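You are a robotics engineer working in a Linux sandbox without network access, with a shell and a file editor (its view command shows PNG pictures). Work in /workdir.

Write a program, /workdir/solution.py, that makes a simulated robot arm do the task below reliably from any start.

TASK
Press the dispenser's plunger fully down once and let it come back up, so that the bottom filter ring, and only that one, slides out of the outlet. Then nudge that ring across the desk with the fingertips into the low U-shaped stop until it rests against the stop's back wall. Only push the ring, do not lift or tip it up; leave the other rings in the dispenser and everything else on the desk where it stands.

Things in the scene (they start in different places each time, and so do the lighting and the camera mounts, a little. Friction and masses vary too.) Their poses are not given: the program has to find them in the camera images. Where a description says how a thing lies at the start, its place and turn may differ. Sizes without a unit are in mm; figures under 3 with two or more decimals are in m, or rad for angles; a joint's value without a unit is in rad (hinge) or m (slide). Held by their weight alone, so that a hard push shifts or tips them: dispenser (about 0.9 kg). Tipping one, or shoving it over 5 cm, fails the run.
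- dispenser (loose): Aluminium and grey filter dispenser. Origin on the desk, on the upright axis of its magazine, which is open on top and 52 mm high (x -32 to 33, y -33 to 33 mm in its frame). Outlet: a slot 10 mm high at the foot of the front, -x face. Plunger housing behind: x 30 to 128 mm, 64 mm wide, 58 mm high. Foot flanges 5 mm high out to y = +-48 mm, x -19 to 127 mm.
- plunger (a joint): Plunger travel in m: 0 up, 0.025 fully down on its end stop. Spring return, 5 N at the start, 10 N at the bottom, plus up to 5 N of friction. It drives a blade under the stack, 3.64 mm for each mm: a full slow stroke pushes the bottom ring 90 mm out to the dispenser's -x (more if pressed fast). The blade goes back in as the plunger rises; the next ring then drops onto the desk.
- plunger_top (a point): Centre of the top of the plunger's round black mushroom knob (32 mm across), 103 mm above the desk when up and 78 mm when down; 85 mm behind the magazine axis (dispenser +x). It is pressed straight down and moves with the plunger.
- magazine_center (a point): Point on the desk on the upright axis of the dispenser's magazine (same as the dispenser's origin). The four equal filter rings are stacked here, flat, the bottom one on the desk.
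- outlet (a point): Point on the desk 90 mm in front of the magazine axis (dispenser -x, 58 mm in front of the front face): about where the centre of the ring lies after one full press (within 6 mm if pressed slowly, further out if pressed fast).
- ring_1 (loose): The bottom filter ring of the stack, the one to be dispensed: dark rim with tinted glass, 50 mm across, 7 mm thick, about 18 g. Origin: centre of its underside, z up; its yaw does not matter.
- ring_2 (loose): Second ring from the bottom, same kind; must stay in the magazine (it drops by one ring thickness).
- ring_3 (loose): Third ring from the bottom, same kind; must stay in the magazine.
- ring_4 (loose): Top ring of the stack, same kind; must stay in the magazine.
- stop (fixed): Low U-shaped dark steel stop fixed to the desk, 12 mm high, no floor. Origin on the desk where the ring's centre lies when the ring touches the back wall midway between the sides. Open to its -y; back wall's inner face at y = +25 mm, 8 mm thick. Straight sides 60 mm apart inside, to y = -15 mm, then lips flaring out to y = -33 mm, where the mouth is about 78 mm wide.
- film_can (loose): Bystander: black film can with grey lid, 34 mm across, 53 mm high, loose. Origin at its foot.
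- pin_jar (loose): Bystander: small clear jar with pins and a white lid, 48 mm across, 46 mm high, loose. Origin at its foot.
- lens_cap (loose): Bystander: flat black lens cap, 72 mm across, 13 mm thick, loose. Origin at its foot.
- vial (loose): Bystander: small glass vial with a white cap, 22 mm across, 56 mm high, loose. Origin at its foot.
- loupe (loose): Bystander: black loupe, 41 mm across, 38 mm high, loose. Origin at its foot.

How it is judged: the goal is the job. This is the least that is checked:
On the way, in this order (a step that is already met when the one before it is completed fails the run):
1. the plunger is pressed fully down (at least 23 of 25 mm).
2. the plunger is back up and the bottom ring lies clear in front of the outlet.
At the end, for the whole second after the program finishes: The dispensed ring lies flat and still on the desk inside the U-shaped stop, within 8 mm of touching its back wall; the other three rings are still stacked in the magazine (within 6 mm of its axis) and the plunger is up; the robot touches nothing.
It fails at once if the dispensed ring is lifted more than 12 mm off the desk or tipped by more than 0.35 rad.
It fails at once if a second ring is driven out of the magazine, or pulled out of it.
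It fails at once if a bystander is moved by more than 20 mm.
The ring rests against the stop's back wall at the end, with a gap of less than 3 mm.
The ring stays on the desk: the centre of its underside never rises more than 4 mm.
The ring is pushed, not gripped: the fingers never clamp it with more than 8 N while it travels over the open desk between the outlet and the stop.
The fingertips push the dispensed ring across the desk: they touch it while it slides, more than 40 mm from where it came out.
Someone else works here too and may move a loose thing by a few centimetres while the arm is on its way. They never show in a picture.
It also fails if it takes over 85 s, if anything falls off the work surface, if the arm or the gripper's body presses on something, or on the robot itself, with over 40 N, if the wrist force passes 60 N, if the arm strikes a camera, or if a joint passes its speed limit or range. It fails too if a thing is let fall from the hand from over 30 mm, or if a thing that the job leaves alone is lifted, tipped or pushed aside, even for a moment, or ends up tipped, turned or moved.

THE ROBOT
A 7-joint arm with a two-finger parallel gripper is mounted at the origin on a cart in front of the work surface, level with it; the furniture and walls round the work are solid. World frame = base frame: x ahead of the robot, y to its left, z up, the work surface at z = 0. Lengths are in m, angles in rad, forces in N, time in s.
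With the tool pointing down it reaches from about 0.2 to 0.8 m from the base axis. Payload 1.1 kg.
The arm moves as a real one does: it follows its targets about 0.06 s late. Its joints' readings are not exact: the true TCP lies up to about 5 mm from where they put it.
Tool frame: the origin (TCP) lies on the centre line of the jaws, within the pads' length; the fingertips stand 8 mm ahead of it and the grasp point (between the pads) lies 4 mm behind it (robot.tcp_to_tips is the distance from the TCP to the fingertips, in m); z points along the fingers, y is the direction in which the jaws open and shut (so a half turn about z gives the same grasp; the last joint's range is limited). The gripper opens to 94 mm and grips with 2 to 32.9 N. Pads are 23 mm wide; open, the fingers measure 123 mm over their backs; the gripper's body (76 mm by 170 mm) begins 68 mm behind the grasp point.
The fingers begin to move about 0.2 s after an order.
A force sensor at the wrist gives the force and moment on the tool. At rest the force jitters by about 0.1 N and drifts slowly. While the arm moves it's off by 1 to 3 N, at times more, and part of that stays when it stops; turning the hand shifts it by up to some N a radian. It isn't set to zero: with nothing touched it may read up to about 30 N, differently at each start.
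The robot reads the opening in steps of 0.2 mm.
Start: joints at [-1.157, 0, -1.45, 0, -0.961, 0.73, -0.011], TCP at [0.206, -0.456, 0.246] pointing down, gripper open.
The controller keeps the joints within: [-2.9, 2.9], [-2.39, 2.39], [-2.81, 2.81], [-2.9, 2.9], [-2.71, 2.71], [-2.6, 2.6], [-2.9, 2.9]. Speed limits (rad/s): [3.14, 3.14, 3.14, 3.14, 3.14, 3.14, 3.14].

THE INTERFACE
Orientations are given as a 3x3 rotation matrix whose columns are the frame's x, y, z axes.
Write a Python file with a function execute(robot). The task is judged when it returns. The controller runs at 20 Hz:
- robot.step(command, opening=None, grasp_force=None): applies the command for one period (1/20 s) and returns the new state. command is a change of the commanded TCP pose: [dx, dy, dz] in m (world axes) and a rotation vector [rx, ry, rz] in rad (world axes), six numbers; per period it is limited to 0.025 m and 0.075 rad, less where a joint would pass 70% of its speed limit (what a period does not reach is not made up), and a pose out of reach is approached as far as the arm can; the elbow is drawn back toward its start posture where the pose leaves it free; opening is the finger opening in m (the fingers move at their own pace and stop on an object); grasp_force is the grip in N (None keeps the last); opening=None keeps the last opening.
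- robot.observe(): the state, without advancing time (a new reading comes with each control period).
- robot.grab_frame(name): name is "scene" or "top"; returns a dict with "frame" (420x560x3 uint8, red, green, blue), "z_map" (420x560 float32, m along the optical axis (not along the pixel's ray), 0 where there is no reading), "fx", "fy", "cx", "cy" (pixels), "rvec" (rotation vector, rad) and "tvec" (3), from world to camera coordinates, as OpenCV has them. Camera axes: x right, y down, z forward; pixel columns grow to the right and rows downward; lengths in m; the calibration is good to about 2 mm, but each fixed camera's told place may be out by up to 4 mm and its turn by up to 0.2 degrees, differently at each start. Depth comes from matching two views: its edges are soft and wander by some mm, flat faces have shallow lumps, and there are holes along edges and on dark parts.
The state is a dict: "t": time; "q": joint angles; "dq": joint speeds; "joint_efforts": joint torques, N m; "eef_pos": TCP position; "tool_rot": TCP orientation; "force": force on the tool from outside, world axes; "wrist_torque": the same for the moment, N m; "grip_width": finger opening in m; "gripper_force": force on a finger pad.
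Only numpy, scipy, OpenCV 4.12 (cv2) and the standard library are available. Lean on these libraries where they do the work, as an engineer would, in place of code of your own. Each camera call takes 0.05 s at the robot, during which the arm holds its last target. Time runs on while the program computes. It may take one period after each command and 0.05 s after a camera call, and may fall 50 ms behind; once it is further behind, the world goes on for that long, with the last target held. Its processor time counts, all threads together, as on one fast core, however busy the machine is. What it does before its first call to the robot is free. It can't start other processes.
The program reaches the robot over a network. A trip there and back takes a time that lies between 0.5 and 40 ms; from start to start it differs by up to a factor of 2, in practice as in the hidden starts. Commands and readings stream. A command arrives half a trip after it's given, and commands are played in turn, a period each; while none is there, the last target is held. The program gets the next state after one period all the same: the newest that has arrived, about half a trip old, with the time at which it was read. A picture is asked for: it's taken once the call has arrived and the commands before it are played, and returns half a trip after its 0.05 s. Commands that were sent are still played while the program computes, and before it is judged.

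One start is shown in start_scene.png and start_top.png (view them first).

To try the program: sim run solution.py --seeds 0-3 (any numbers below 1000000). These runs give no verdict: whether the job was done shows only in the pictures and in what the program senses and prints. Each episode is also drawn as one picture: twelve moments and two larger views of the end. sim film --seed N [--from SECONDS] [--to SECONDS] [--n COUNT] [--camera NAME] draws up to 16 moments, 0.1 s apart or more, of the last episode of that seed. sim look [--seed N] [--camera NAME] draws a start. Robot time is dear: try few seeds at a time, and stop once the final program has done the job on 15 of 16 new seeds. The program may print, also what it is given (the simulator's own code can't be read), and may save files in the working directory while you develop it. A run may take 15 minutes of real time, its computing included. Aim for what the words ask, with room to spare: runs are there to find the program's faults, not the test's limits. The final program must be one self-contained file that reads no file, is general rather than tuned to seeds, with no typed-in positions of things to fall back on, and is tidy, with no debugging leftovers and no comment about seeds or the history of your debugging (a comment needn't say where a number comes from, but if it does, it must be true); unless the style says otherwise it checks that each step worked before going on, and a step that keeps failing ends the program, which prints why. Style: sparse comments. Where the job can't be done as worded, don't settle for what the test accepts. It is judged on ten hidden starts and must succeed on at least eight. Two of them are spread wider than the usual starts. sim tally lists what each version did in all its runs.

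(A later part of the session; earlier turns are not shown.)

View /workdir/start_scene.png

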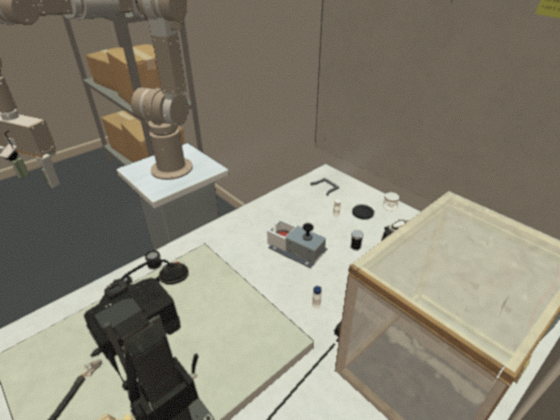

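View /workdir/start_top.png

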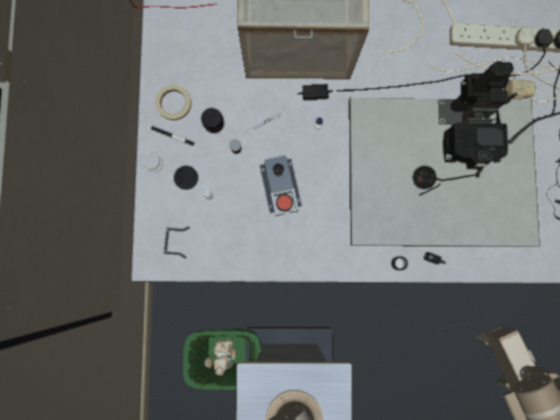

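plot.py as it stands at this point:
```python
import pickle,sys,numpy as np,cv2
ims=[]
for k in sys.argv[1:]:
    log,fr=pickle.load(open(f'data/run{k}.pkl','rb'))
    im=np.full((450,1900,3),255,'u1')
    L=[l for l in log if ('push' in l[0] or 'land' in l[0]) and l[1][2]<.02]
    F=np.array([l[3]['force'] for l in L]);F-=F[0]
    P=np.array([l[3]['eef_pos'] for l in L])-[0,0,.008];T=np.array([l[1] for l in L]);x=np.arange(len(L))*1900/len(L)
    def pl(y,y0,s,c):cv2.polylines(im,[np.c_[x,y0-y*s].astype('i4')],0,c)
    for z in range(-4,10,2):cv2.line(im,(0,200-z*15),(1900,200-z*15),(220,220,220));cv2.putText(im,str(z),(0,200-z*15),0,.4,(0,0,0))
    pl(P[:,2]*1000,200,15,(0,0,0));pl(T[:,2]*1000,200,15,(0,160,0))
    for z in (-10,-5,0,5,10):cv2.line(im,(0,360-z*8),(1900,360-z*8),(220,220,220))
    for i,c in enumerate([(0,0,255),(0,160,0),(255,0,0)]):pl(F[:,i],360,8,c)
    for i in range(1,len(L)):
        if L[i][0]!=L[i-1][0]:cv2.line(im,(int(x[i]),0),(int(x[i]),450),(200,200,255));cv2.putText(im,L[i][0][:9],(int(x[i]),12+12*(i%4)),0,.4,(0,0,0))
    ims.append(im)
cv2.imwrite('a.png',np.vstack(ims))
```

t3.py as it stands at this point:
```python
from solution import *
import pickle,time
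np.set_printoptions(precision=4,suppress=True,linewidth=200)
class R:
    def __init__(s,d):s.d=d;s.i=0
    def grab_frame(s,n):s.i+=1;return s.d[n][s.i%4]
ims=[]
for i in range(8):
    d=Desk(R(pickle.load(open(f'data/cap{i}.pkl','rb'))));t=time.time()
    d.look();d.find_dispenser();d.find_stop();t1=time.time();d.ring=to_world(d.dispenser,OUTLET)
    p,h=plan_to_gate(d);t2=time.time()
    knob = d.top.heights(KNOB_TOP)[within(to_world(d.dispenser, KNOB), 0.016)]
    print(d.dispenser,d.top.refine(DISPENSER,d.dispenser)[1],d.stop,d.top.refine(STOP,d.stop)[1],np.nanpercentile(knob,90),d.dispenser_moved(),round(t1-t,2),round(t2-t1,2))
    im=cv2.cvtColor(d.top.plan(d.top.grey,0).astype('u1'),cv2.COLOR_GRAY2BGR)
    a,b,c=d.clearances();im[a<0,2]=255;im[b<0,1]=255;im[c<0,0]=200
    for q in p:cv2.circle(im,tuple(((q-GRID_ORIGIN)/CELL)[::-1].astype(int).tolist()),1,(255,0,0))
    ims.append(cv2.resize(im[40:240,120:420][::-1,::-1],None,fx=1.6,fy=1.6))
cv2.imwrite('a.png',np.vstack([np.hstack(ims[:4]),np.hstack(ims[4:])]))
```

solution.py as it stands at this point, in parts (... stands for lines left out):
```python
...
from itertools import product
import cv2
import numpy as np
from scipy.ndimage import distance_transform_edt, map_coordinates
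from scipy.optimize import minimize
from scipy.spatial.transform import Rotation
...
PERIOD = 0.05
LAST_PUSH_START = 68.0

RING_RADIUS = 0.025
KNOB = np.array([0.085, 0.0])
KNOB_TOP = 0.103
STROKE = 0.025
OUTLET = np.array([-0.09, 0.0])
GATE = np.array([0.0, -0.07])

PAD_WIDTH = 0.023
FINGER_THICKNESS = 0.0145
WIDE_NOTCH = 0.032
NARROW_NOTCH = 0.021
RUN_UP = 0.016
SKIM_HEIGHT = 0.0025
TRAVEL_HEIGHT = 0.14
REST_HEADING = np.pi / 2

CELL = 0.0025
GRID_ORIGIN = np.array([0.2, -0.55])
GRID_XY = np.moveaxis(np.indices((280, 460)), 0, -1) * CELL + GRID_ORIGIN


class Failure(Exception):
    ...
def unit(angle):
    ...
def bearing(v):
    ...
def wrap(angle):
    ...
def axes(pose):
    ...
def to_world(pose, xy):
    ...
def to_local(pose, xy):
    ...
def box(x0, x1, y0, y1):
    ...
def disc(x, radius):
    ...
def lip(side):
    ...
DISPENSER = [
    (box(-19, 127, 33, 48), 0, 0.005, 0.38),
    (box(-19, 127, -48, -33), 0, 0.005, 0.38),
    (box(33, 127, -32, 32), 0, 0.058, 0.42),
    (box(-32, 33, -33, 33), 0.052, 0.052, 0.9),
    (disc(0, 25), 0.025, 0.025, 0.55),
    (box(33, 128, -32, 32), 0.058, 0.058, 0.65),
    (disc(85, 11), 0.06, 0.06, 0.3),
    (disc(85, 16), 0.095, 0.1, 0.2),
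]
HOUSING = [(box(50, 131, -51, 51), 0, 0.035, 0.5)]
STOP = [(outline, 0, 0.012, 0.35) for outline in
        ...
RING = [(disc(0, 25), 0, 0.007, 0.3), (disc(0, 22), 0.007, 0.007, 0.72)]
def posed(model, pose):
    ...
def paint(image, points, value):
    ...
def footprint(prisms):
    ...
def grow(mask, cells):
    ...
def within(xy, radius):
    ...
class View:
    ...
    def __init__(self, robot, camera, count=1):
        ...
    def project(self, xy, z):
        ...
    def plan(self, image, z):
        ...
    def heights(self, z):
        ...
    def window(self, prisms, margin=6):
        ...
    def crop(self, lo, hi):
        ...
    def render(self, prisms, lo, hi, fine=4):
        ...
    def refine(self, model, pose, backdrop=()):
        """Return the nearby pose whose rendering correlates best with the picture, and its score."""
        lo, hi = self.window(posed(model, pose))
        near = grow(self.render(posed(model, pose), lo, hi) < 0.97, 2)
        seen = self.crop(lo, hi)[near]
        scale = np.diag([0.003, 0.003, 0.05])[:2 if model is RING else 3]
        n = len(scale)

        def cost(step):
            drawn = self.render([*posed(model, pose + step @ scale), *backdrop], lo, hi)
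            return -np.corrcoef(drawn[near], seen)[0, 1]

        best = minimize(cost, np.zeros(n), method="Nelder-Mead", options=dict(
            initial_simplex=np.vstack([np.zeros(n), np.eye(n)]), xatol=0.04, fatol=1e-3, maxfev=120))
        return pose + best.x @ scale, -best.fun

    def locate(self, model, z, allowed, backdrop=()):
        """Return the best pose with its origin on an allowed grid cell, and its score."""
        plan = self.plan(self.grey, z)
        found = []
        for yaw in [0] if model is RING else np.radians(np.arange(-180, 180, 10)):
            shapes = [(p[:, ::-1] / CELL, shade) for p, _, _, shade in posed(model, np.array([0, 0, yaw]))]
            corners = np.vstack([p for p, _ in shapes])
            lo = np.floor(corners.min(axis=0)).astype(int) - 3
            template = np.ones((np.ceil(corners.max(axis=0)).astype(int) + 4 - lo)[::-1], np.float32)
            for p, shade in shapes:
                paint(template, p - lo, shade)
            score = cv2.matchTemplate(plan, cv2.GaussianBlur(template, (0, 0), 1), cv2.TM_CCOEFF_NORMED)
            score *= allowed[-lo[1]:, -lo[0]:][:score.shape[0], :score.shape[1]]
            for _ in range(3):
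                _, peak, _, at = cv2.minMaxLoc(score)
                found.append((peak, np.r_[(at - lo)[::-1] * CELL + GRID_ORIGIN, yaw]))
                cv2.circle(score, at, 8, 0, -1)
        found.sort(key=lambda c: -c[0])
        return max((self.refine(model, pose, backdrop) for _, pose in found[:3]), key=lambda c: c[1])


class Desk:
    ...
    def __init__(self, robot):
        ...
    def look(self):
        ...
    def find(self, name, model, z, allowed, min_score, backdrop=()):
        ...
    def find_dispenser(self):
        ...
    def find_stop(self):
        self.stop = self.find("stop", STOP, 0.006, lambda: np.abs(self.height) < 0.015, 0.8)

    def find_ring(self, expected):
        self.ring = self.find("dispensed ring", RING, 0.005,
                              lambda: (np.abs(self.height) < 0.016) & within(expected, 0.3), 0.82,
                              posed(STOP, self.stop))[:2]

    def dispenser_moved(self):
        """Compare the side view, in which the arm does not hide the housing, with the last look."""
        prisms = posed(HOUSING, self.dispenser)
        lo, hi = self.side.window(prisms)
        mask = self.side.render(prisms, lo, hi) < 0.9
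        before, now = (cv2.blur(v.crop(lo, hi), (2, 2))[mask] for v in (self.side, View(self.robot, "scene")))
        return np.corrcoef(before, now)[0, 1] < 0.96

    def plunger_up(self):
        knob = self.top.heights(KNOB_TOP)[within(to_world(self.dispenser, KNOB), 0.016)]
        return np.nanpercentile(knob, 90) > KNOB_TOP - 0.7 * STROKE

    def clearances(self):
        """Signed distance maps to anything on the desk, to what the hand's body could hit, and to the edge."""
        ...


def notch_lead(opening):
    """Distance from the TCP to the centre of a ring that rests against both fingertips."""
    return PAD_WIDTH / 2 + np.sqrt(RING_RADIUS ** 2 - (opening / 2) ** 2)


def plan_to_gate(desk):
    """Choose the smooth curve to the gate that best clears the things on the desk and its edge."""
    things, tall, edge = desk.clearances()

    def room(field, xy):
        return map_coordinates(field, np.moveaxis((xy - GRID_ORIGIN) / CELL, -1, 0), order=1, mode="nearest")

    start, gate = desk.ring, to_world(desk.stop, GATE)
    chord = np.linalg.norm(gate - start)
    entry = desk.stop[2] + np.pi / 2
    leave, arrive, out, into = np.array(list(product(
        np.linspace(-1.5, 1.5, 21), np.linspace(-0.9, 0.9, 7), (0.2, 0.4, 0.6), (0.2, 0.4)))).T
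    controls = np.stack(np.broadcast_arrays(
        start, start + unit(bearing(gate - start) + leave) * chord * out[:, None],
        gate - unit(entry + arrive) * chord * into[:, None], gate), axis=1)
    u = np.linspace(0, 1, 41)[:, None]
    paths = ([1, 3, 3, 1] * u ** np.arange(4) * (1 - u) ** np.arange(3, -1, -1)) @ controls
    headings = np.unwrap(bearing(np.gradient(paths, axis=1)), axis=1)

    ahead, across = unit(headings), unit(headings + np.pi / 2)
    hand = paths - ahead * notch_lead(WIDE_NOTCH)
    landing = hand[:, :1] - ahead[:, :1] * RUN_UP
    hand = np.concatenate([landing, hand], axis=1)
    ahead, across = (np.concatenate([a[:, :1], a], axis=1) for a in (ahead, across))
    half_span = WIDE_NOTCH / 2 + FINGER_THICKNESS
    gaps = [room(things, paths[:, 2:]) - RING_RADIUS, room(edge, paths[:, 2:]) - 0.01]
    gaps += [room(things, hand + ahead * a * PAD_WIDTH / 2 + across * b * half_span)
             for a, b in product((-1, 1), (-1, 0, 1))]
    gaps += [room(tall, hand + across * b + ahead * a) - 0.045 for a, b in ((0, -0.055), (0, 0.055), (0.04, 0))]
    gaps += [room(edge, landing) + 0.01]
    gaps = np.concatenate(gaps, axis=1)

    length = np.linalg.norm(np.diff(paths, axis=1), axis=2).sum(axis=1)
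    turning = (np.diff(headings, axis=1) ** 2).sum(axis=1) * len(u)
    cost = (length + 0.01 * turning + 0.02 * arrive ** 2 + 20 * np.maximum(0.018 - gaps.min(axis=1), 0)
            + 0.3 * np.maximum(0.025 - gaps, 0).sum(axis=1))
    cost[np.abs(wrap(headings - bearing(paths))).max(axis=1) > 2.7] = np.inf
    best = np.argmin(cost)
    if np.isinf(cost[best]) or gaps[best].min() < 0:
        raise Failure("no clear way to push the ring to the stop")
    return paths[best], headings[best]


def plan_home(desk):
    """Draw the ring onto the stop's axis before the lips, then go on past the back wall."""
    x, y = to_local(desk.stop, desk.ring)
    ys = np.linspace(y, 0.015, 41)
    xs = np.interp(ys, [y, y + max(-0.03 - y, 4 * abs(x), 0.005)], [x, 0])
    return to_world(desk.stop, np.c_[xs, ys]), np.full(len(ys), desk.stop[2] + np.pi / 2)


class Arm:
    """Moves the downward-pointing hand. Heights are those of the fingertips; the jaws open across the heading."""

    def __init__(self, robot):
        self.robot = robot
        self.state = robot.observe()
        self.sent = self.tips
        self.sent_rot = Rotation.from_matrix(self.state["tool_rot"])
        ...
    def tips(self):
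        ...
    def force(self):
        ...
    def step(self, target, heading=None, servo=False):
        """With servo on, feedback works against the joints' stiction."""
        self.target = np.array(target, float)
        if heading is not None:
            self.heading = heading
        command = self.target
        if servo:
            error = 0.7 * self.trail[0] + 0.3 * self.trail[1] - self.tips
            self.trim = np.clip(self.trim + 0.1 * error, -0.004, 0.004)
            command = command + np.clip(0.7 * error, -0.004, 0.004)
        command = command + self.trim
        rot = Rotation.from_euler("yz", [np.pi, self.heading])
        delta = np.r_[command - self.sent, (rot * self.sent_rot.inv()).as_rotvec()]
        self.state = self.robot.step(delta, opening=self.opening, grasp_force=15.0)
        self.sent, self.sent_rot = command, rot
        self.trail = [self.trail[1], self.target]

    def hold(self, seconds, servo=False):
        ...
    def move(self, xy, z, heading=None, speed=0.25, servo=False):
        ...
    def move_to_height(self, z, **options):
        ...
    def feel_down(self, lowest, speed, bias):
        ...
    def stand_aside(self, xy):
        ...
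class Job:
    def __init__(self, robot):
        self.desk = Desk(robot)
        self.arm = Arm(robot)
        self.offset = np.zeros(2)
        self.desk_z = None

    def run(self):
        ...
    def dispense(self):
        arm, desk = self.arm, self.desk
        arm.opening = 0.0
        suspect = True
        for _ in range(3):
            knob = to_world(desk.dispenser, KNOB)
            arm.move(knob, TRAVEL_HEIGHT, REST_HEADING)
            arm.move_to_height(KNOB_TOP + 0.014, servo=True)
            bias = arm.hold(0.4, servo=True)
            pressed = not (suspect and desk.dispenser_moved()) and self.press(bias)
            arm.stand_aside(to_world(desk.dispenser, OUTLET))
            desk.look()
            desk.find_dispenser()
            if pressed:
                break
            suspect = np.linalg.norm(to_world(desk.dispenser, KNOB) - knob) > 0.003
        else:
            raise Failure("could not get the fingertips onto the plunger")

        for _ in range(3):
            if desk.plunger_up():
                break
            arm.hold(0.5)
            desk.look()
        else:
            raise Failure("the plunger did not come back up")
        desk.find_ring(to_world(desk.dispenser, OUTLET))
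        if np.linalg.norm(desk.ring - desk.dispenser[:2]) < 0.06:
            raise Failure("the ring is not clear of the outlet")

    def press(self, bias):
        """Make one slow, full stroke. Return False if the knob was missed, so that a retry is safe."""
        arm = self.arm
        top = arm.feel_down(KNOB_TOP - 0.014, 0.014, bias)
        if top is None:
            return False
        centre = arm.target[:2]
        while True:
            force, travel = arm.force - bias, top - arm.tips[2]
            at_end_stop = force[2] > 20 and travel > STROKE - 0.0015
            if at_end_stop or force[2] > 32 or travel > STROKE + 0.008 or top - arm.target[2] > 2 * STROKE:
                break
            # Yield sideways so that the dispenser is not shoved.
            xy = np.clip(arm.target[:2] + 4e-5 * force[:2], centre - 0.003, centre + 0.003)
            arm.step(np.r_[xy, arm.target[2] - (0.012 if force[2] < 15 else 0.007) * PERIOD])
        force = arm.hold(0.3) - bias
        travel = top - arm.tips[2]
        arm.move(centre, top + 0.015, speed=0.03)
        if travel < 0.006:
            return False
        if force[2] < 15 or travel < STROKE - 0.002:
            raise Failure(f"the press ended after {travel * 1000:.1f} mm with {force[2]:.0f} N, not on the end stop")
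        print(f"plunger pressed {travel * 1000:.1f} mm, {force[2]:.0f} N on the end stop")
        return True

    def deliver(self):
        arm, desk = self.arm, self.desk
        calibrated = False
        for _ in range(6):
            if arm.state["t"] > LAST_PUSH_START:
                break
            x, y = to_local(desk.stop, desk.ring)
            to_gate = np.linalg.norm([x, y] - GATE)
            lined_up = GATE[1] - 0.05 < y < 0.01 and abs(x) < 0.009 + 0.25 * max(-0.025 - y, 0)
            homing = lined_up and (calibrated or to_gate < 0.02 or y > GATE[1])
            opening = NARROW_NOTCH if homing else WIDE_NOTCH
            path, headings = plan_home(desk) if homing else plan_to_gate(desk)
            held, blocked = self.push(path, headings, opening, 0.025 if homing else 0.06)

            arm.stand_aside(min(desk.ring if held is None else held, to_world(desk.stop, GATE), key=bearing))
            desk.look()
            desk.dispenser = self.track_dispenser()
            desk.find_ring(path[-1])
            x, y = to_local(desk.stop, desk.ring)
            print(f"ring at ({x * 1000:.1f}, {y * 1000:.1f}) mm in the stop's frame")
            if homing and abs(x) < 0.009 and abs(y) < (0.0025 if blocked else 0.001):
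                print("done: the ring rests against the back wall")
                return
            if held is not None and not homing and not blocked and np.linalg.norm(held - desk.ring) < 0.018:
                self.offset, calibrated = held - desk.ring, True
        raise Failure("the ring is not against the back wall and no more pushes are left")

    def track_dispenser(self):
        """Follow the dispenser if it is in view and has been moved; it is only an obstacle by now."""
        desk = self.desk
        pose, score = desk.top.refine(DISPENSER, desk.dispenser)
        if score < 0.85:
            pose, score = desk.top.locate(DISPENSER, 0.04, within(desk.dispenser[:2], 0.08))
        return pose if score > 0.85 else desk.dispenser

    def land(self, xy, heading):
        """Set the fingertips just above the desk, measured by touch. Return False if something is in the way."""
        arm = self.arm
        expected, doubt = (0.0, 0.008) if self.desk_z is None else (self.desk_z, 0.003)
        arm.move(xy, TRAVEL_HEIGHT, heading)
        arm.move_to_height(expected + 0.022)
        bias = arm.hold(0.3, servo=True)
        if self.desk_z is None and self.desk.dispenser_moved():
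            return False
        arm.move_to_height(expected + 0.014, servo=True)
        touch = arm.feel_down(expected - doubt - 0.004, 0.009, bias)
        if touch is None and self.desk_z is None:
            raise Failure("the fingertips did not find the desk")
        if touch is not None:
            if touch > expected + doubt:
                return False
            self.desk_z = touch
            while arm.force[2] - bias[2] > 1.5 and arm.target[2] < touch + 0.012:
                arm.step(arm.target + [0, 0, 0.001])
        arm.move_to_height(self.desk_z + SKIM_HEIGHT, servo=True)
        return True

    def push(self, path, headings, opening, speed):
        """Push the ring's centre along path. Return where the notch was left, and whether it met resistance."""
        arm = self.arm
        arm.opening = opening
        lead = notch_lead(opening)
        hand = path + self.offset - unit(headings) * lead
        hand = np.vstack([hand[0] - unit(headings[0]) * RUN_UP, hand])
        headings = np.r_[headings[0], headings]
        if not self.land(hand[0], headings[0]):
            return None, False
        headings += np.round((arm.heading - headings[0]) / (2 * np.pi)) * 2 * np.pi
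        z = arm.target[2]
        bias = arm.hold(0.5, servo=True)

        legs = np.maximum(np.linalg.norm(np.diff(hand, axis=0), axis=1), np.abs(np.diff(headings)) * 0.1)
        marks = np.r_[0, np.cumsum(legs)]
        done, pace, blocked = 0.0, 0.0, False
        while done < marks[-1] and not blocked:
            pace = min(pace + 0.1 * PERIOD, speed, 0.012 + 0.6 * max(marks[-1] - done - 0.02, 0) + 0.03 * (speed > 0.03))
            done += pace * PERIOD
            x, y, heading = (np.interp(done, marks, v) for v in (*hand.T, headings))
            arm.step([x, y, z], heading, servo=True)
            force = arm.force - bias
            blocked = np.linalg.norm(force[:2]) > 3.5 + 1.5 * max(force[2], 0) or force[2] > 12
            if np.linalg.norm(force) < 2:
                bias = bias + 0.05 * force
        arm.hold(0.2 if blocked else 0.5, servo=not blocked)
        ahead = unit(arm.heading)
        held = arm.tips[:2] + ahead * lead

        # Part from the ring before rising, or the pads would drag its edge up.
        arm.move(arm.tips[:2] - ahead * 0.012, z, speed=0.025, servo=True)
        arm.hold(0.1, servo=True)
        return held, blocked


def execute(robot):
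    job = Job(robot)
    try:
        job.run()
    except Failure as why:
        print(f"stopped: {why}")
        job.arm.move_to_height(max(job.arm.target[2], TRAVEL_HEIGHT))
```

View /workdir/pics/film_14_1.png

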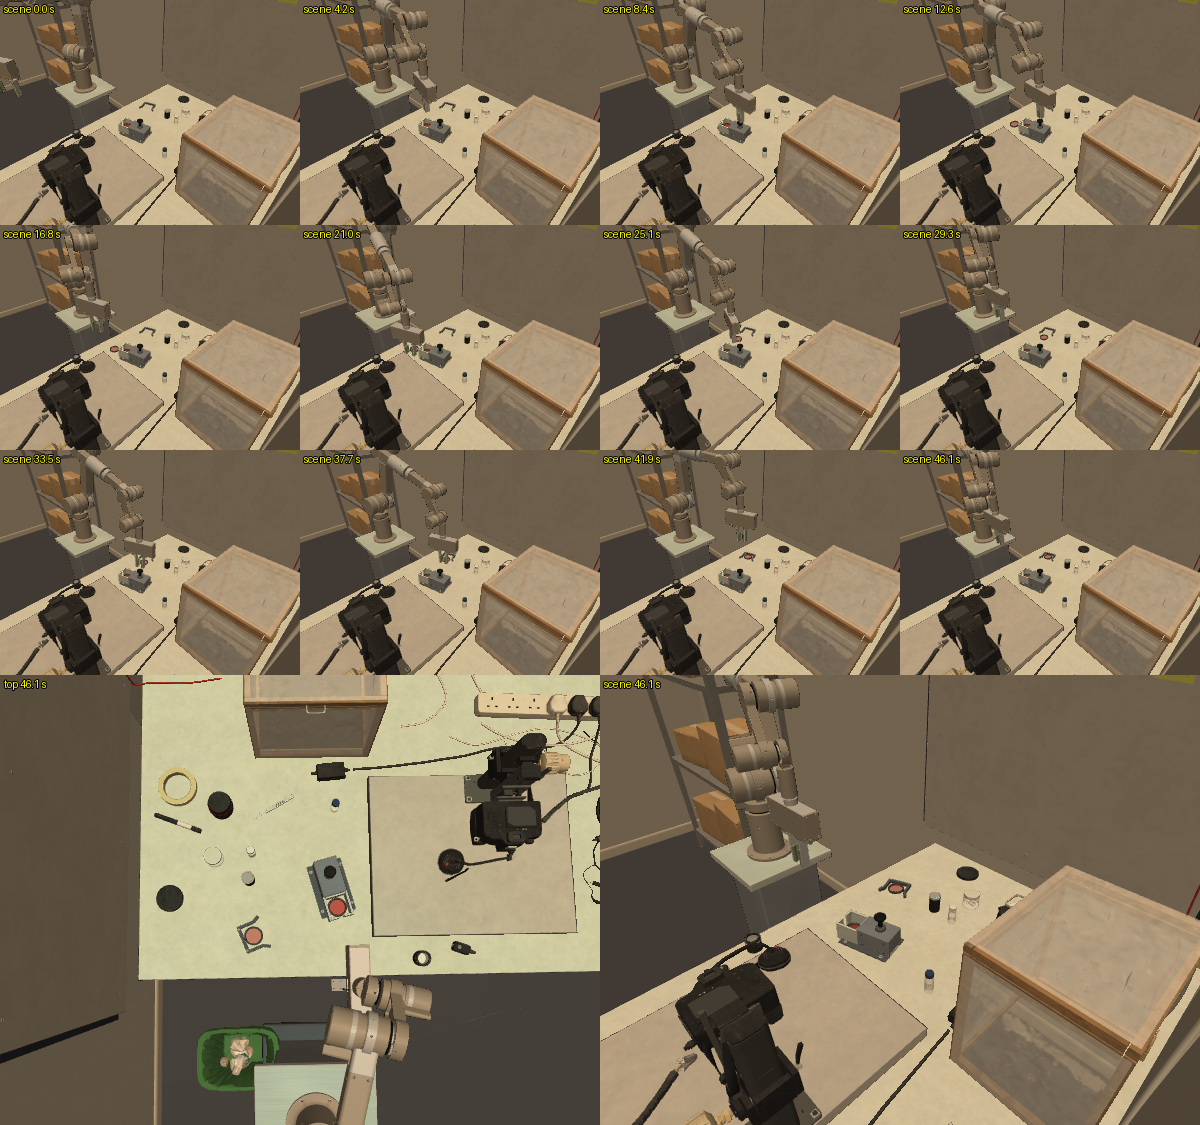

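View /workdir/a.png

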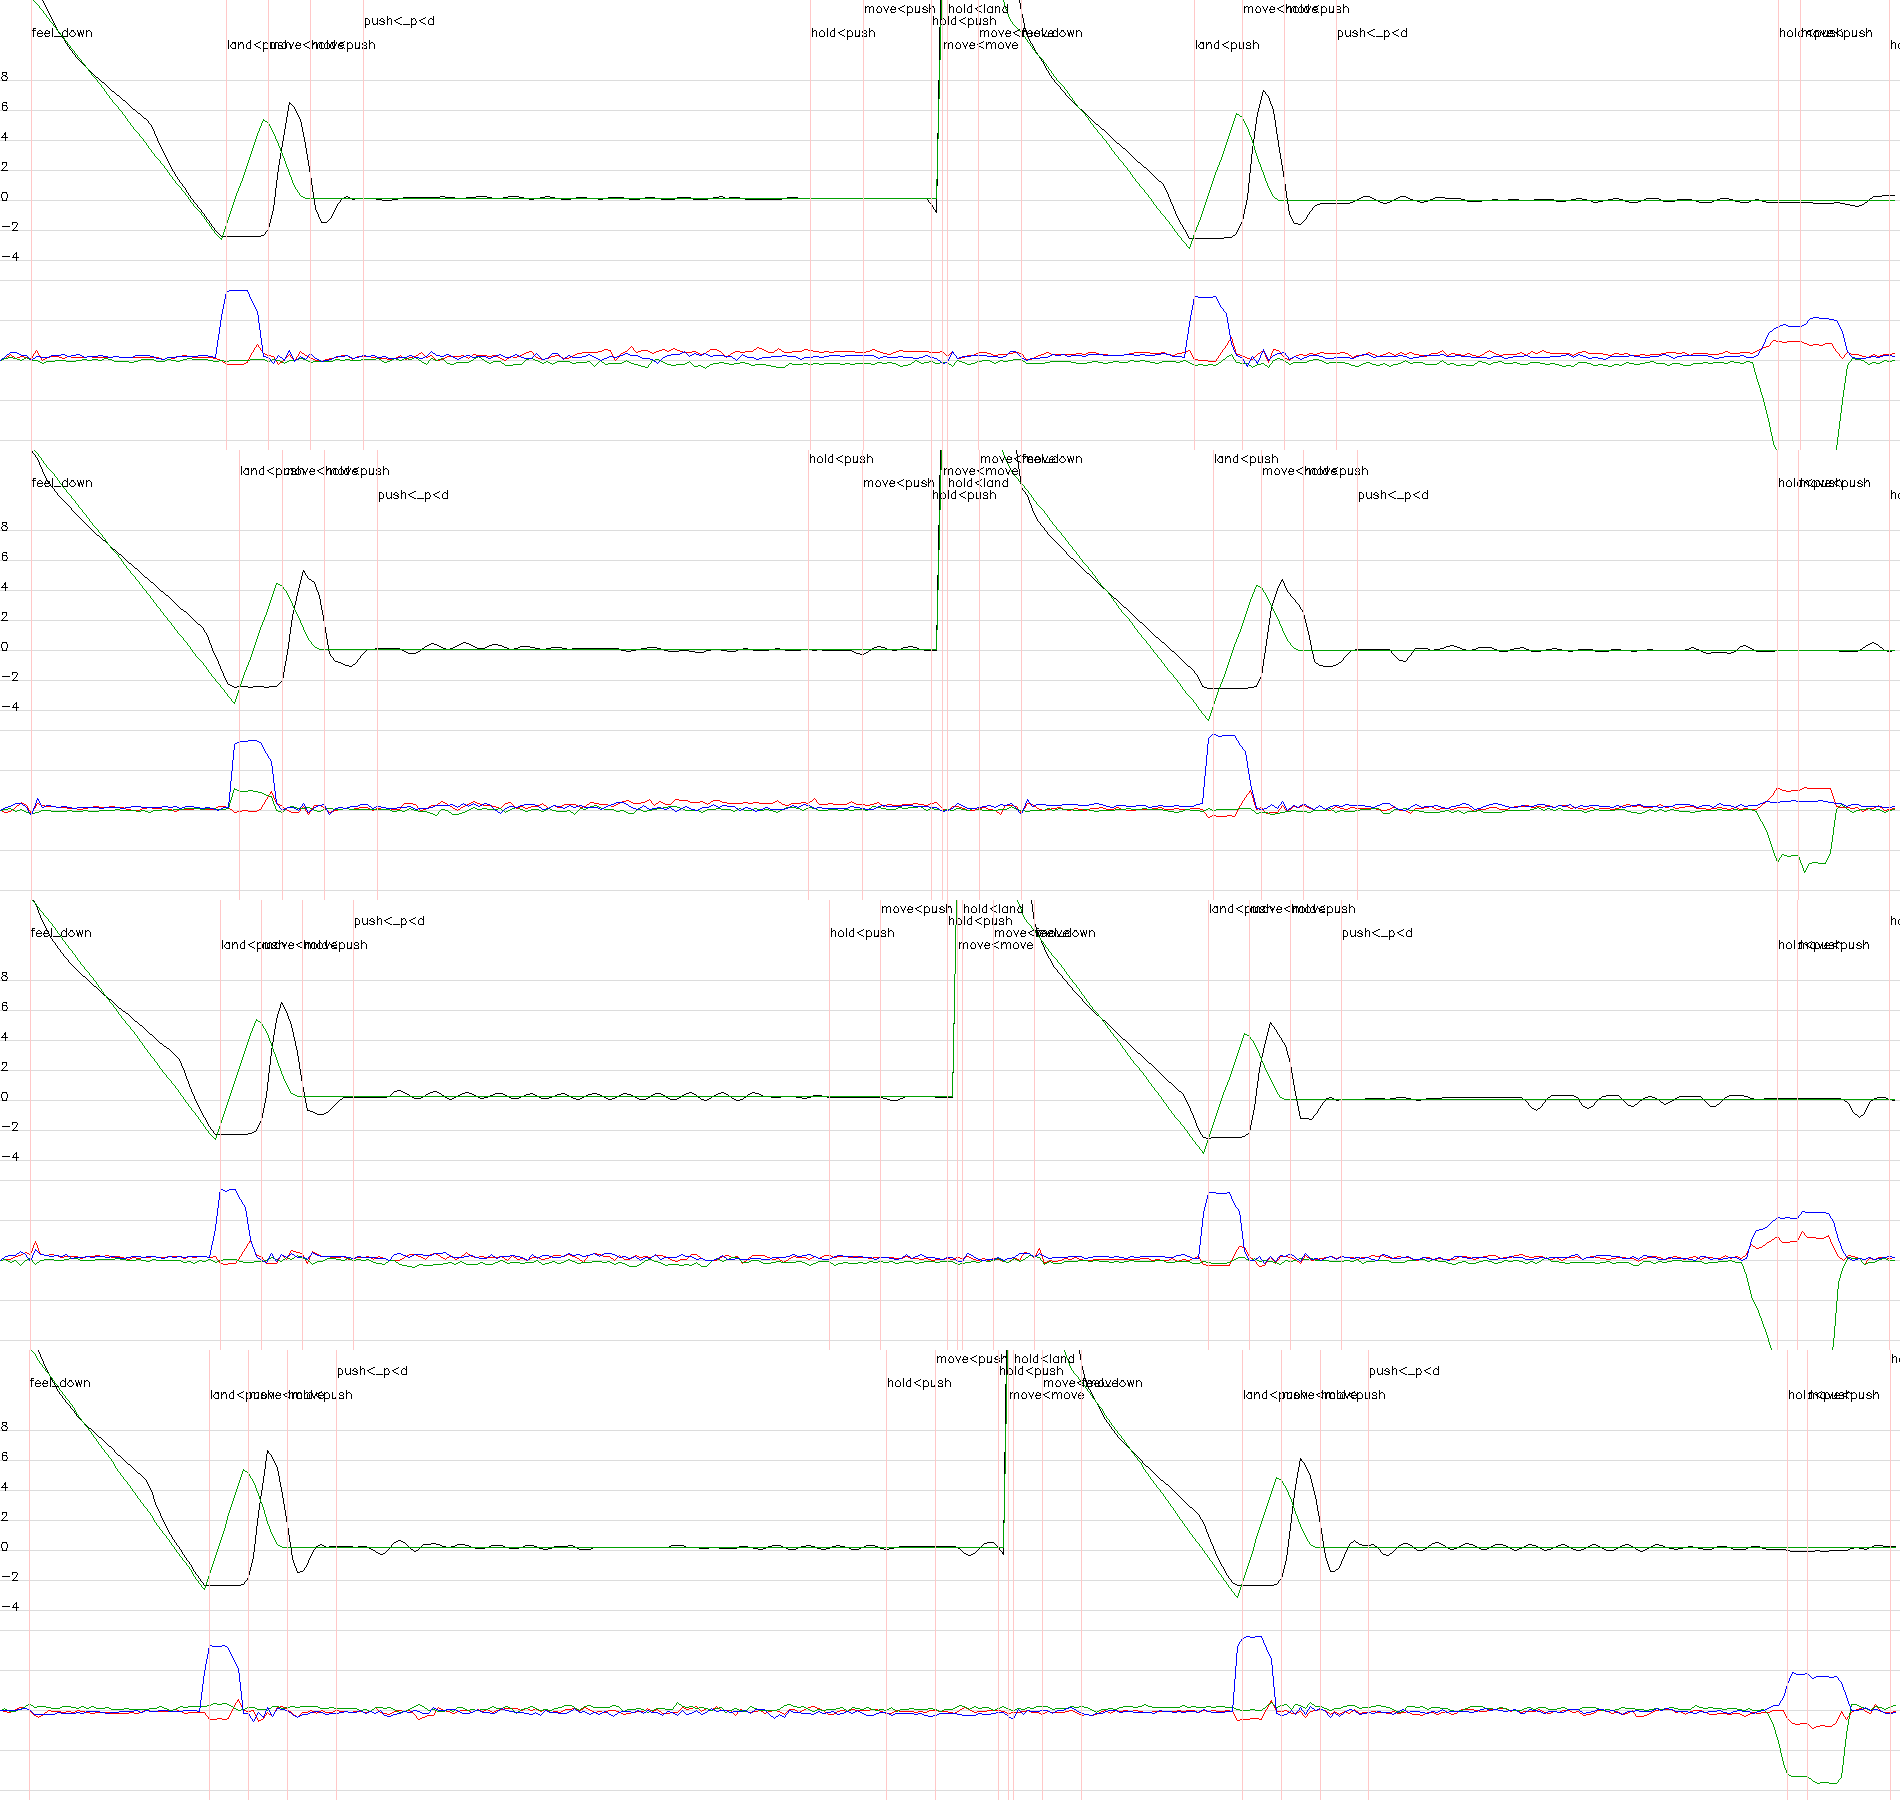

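```bash
cd /workdir; python3 - <<'E'
s=open('solution.py').read()
def rep(a,b):
    global s
    assert s.count(a)==1,a
    s=s.replace(a,b)
def span(a,b,new):
    global s
    i=s.index(a);j=s.index(b,i)
    s=s[:i]+new+s[j:]
rep("GATE = np.array([0.0, -0.07])\n","MOUTH = np.array([0.0, -0.022])\nGATE_TO_MOUTH = 0.05\n")
rep("TRAVEL_HEIGHT = 0.14\n","CHECK_HEIGHT = 0.09\nTRAVEL_HEIGHT = 0.14\n")
rep("""        plan = self.plan(self.grey, z)
        found = []
""","""        grey = self.grey.copy()
        if backdrop:
            lo, hi = self.window(backdrop)
            patch = grey[lo[1]:hi[1], lo[0]:hi[0]]
            patch[:] = np.minimum(patch / self.render(backdrop, lo, hi), np.percentile(patch, 85))
        plan = self.plan(grey, z)
        found = []
""")
rep('''and its score."""
        grey''','''and its score.

        The backdrop holds known prisms that may adjoin the model.
        """
        grey''')
span("    def dispenser_moved","    def plunger_up",'''    def track_dispenser(self):
        """Follow the dispenser if it is in full view; otherwise its last pose stands."""
        pose, score = self.top.refine(DISPENSER, self.dispenser)
        if score < 0.85:
            pose, score = self.top.locate(DISPENSER, 0.04, within(self.dispenser[:2], 0.08))
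        if score >= 0.85:
            self.dispenser = pose

    def disturbed(self):
        """Tell whether the dispenser or the ring has moved since the last look, from the side camera."""
        now = View(self.robot, "scene")
        watched = [posed(HOUSING, self.dispenser)]
        if self.ring is not None:
            watched.append(posed(RING, np.r_[self.ring, 0]))
        for prisms in watched:
            lo, hi = now.window(prisms)
            mask = now.render(prisms, lo, hi) < 0.9
            before, after = (cv2.blur(view.crop(lo, hi), (2, 2))[mask] for view in (self.side, now))
            if np.corrcoef(before, after)[0, 1] < 0.96:
                return True
        return False

''')
span("def plan_to_gate","class Arm",'''def plan_to_gate(desk):
    """Choose a gate before the stop's mouth and a smooth curve to it, clear of things and the desk's edge."""
    things, tall, edge = desk.clearances()

    def room(field, xy):
        return map_coordinates(field, np.moveaxis((xy - GRID_ORIGIN) / CELL, -1, 0), order=1, mode="nearest")

    leave, slant, kink, out, into = np.array(list(product(
        np.linspace(-1.5, 1.5, 21), np.linspace(-0.4, 0.4, 5), (-0.5, 0, 0.5), (0.2, 0.45), (0.2, 0.4)))).T
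    entry = desk.stop[2] + np.pi / 2 + slant
    gate = to_world(desk.stop, MOUTH) - unit(entry) * GATE_TO_MOUTH
    chord = np.linalg.norm(gate - desk.ring, axis=1)
    controls = np.stack(np.broadcast_arrays(
        desk.ring, desk.ring + unit(bearing(gate - desk.ring) + leave) * (chord * out)[:, None],
        gate - unit(entry + kink) * (chord * into)[:, None], gate), axis=1)
    u = np.linspace(0, 1, 41)[:, None]
    paths = ([1, 3, 3, 1] * u ** np.arange(4) * (1 - u) ** np.arange(3, -1, -1)) @ controls
    headings = np.unwrap(bearing(np.gradient(paths, axis=1)), axis=1)

    # The hand's poses: the landing for this push, the push, and the landing for the push home.
    facing = np.c_[headings[:, 0], headings, entry]
    ahead, across = unit(facing), unit(facing + np.pi / 2)
    hand = np.concatenate([paths[:, :1], paths, paths[:, -1:]], axis=1) - ahead * notch_lead(WIDE_NOTCH)
    hand[:, [0, -1]] -= ahead[:, [0, -1]] * RUN_UP
    half_span = WIDE_NOTCH / 2 + FINGER_THICKNESS
    gaps = [room(things, paths[:, 2:]) - RING_RADIUS, room(edge, paths[:, 2:]) - 0.01, room(edge, hand[:, :1]) + 0.02]
    gaps += [room(things, hand + ahead * a * PAD_WIDTH / 2 + across * b * half_span)
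             for a, b in product((-1, 1), (-1, 0, 1))]
    gaps += [room(tall, hand + ahead * a + across * b) - 0.045 for a, b in ((0, -0.055), (0, 0.055), (0.04, 0))]
    gaps = np.concatenate(gaps, axis=1)

    length = np.linalg.norm(np.diff(paths, axis=1), axis=2).sum(axis=1)
    turning = (np.diff(headings, axis=1) ** 2).sum(axis=1) * len(u)
    cost = (length + 0.01 * turning + 0.3 * slant ** 2 + 0.02 * kink ** 2
            + 20 * np.maximum(0.018 - gaps.min(axis=1), 0) + 0.3 * np.maximum(0.025 - gaps, 0).sum(axis=1))
    beyond_wrist = np.abs(wrap(headings - bearing(paths))).max(axis=1) > 2.7
    cost[beyond_wrist | (gaps.min(axis=1) < 0)] = np.inf
    best = np.argmin(cost)
    if np.isinf(cost[best]):
        raise Failure("no clear way to push the ring to the stop")
    return paths[best], headings[best]


def plan_home(desk):
    """Aim at the middle of the mouth, square up there, and go on until the back wall resists."""
    x, y = to_local(desk.stop, desk.ring)
    reach = max(MOUTH[1] - y, 0.02)
    ys = np.linspace(y, 0.015, 41)
    xs = np.interp(ys, [y, y + reach], [x, 0])
    slant = np.interp(ys, [-0.04, -0.012], [np.arctan2(x, reach), 0])
    return to_world(desk.stop, np.c_[xs, ys]), desk.stop[2] + np.pi / 2 + slant


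''')
rep("np.clip(0.7 * error","np.clip(0.55 * error")
rep("self.desk_z = None\n","self.desk_z = 0.0\n")
rep("""        suspect = True
        for _ in range(3):
            knob =""","""        wary = True
        for _ in range(3):
            knob =""")
rep("not (suspect and desk.dispenser_moved())","not (wary and desk.disturbed())")
rep("""            suspect = np.linalg.norm(to_world(desk.dispenser, KNOB) - knob) > 0.003
""","""            shift = np.linalg.norm(to_world(desk.dispenser, KNOB) - knob)
            print(f"no press: the knob is now {shift * 1000:.0f} mm from where it was seen")
            wary = shift > 0.003
""")
rep("""        print(f"plunger pressed""","""        self.desk_z = top - KNOB_TOP
        print(f"plunger pressed""")
span("    def deliver","def execute",'''    def deliver(self):
        arm, desk = self.arm, self.desk
        wary = True
        while arm.state["t"] < LAST_PUSH_START:
            x, y = to_local(desk.stop, desk.ring)
            homing = -0.09 < y < 0.01 and abs(x) < 0.009 + 0.5 * max(MOUTH[1] - y, 0)
            path, headings = plan_home(desk) if homing else plan_to_gate(desk)
            arm.opening = NARROW_NOTCH if homing else WIDE_NOTCH
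            hand = path + self.offset - unit(headings) * notch_lead(arm.opening)

            landed = self.land(hand[0] - unit(headings[0]) * RUN_UP, headings[0], wary)
            if landed:
                notch, resisted = self.push(hand, headings, *((0.025, 0.008) if homing else (0.06, 0.03)))
            arm.stand_aside(min(notch if landed else desk.ring, path[-1], key=bearing))
            desk.look()
            desk.track_dispenser()
            desk.find_ring(path[-1])
            x, y = to_local(desk.stop, desk.ring)
            print(f"{'pushed' if landed else 'landing called off'}: "
                  f"ring at ({x * 1000:.1f}, {y * 1000:.1f}) mm in the stop's frame")
            wary = landed
            if not landed:
                continue
            if homing and abs(x) < 0.009 and abs(y) < (0.002 if resisted else 0.001):
                print("done: the ring rests against the back wall")
                return
            if np.linalg.norm(notch - desk.ring) < 0.016:
                self.offset = notch - desk.ring
        raise Failure("the ring is not against the back wall and there is no time for another push")

    def land(self, xy, heading, wary):
        """Set the fingertips just above the desk, found by touch. Return False if things are not as seen."""
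        arm = self.arm
        arm.move(xy, TRAVEL_HEIGHT, heading)
        arm.move_to_height(CHECK_HEIGHT)
        if wary and self.desk.disturbed():
            return False
        arm.move_to_height(self.desk_z + 0.016, speed=0.15)
        bias = arm.hold(0.4, servo=True)
        touch = arm.feel_down(self.desk_z - 0.007, 0.009, bias)
        # No touch means the fingertips overhang the desk's edge; the last height then stands.
        if touch is not None:
            if touch > self.desk_z + 0.005:
                return False
            self.desk_z = touch
            while arm.force[2] - bias[2] > 1.5 and arm.target[2] < touch + 0.012:
                arm.step(arm.target + [0, 0, 0.001])
        arm.move_to_height(self.desk_z + SKIM_HEIGHT, servo=True)
        return True

    def push(self, hand, headings, speed, end_speed):
        """Skim along the hand's path. Return where the notch got to, and whether it met resistance."""
        arm = self.arm
        z = arm.target[2]
        hand = np.vstack([arm.target[:2], hand])
        headings = np.unwrap(np.r_[arm.heading, headings])
        legs = np.maximum(np.linalg.norm(np.diff(hand, axis=0), axis=1), 0.1 * np.abs(np.diff(headings)))
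        marks = np.r_[0, np.cumsum(legs)]

        bias = arm.hold(0.5, servo=True)
        done, pace, resisted = 0.0, 0.0, False
        while done < marks[-1] and not resisted:
            pace = min(pace + 0.1 * PERIOD, speed, end_speed + max(marks[-1] - done - 0.02, 0))
            done += pace * PERIOD
            x, y, heading = (np.interp(done, marks, v) for v in (*hand.T, headings))
            arm.step([x, y, z], heading, servo=True)
            force = arm.force - bias
            resisted = np.linalg.norm(force) > 4
            if np.linalg.norm(force) < 1.5:
                bias = bias + 0.05 * force
        arm.hold(0.2 if resisted else 0.5, servo=not resisted)
        ahead = unit(arm.heading)
        notch = arm.tips[:2] + ahead * notch_lead(arm.opening)

        # Part from the ring before rising, or the pads would drag its edge up.
        arm.move(arm.tips[:2] - ahead * 0.012, z, speed=0.025, servo=True)
        arm.hold(0.1, servo=True)
        return notch, resisted


''')
open('solution.py','w').write(s)
E
sed -i 's/d.dispenser_moved()/0/' t3.py; python3 t3.py
cat > t4.py <<'E'
from solution import *
import pickle,sys
np.set_printoptions(precision=4,suppress=True,linewidth=200)
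class R:
    def __init__(s,d):s.d=d
    def grab_frame(s,n):return s.d.pop(0)[2]
for k in sys.argv[1:]:
    log,fr=pickle.load(open(f'data/run{k}.pkl','rb'))
    r=R(fr);d=Desk(r);d.look();d.find_dispenser();d.find_stop()
    print('empty',d.top.refine(RING,d.stop,posed(STOP,d.stop))[1],d.top.locate(RING,.005,(abs(d.height)<.016)&within(d.stop[:2],.5),posed(STOP,d.stop)))
    r.d=fr[-4:];d.look();print(d.top.locate(RING,.005,(abs(d.height)<.016),posed(STOP,d.stop)));d.find_ring(d.stop[:2]);print(to_local(d.stop,d.ring))
E
python3 t4.py 12086 3026 10420 298
cat > t5.py <<'E'
# planner stress test on synthetic layouts
from solution import *
import pickle
class R:
    def __init__(s,d):s.d=d;s.i=0
    def grab_frame(s,n):s.i+=1;return s.d[n][s.i%4]
d=Desk(R(pickle.load(open('data/cap1.pkl','rb'))));d.look()
m=(GRID_XY[...,0]>.4)&(GRID_XY[...,0]<.8)&(GRID_XY[...,1]>-.15)&(GRID_XY[...,1]<.44)
d.height[m]=0;d.dark[m]=False
rng=np.random.default_rng(0);ims=[];bad=0
for i in range(150):
    o=np.r_[rng.uniform(.44,.54),rng.uniform(-.11,.15)];yaw=rng.uniform(-.5,.5)
    d.dispenser=np.r_[o+unit(yaw)*.09,yaw];d.ring=o
    d.stop=np.r_[rng.uniform(.43,.54),min(o[1]+rng.uniform(.16,.36),.4),rng.uniform(-.55,.55)]
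    try:p,h=plan_to_gate(d)
    except Failure:bad+=1;p=[];print(d.dispenser.round(3),d.stop.round(3))
    if len(p)==0 or i<12:
        a,b,c=d.clearances();im=np.full((*a.shape,3),255,'u1');im[a<0]=0;im[c<0]=150
        cv2.circle(im,tuple(((o-GRID_ORIGIN)/CELL)[::-1].astype(int).tolist()),10,(0,0,255))
        for q in p:cv2.circle(im,tuple(((q-GRID_ORIGIN)/CELL)[::-1].astype(int).tolist()),1,(255,0,0))
        ims.append(im[40:240,120:420][::-1,::-1])
print(bad);ims=(ims+[ims[0]*0]*24)[:24]
cv2.imwrite('a.png',np.vstack([np.hstack(ims[i:i+6]) for i in range(0,24,6)]))
E
python3 t5.py
```

View /workdir/a.png

```text
[ 0.5586 -0.064   0.2642] 0.9128339444190282 [0.4863 0.1619 0.3855] 0.9493464472381952 0.09950565 0 0.99 0.22
[ 0.5481 -0.0622  0.0623] 0.9256808493959406 [ 0.4445  0.2946 -0.1517] 0.9468905430893524 0.10087374 0 0.86 0.14
[ 0.5476 -0.0391 -0.2428] 0.9309394686240396 [0.4591 0.278  0.2222] 0.9476229088930632 0.0982981 0 0.92 0.14
[ 0.5782  0.0452 -0.2913] 0.9364892350013402 [0.4495 0.3381 0.1203] 0.9398403064048118 0.09993919 0 0.93 0.17
[ 0.5758 -0.0306 -0.0692] 0.9253574958492604 [0.4935 0.2531 0.0026] 0.9514588423105259 0.09797014 0 1.05 0.18
[ 0.6003  0.1123 -0.1669] 0.9150113663978358 [ 0.4849  0.3343 -0.3665] 0.9538416391586401 0.09790842 0 0.94 0.15
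[ 0.6106  0.0152 -0.1314] 0.8910361776642044 [ 0.5113  0.2559 -0.3431] 0.9550369071983998 0.100079976 0 0.86 0.16
[ 0.5845  0.0399 -0.251 ] 0.9393900186910895 [ 0.489   0.3614 -0.3029] 0.9503653354302316 0.09825531 0 1.03 0.17
empty 0.9881125573049044 (array([0.6764, 0.3734, 0.    ]), np.float64(0.5781186619288922))
(array([0.4496, 0.3382, 0.    ]), np.float64(0.940169904173945))
[0.0001 0.    ]
empty 0.9902697319263964 (array([0.5015, 0.1659, 0.    ]), np.float64(0.9901940724208119))
(array([0.4863, 0.1619, 0.    ]), np.float64(0.9169749932900768))
[-0.0001 -0.    ]
empty 0.9902918649505655 (array([0.654 , 0.3841, 0.    ]), np.float64(0.5670704620196276))
(array([0.4597, 0.2782, 0.    ]), np.float64(0.9464254640575248))
[0.0007 0.0001]
empty 0.9893354658181955 (array([0.6181, 0.2814, 0.    ]), np.float64(0.595093183743279))
(array([0.4444, 0.2946, 0.    ]), np.float64(0.9494978566135059))
[ 0.0001 -0.0002]
[0.569 0.1   0.211] [0.533 0.264 0.252]
[0.598 0.061 0.429] [ 0.437  0.352 -0.477]
[0.552 0.114 0.257] [0.523 0.278 0.272]
3
```

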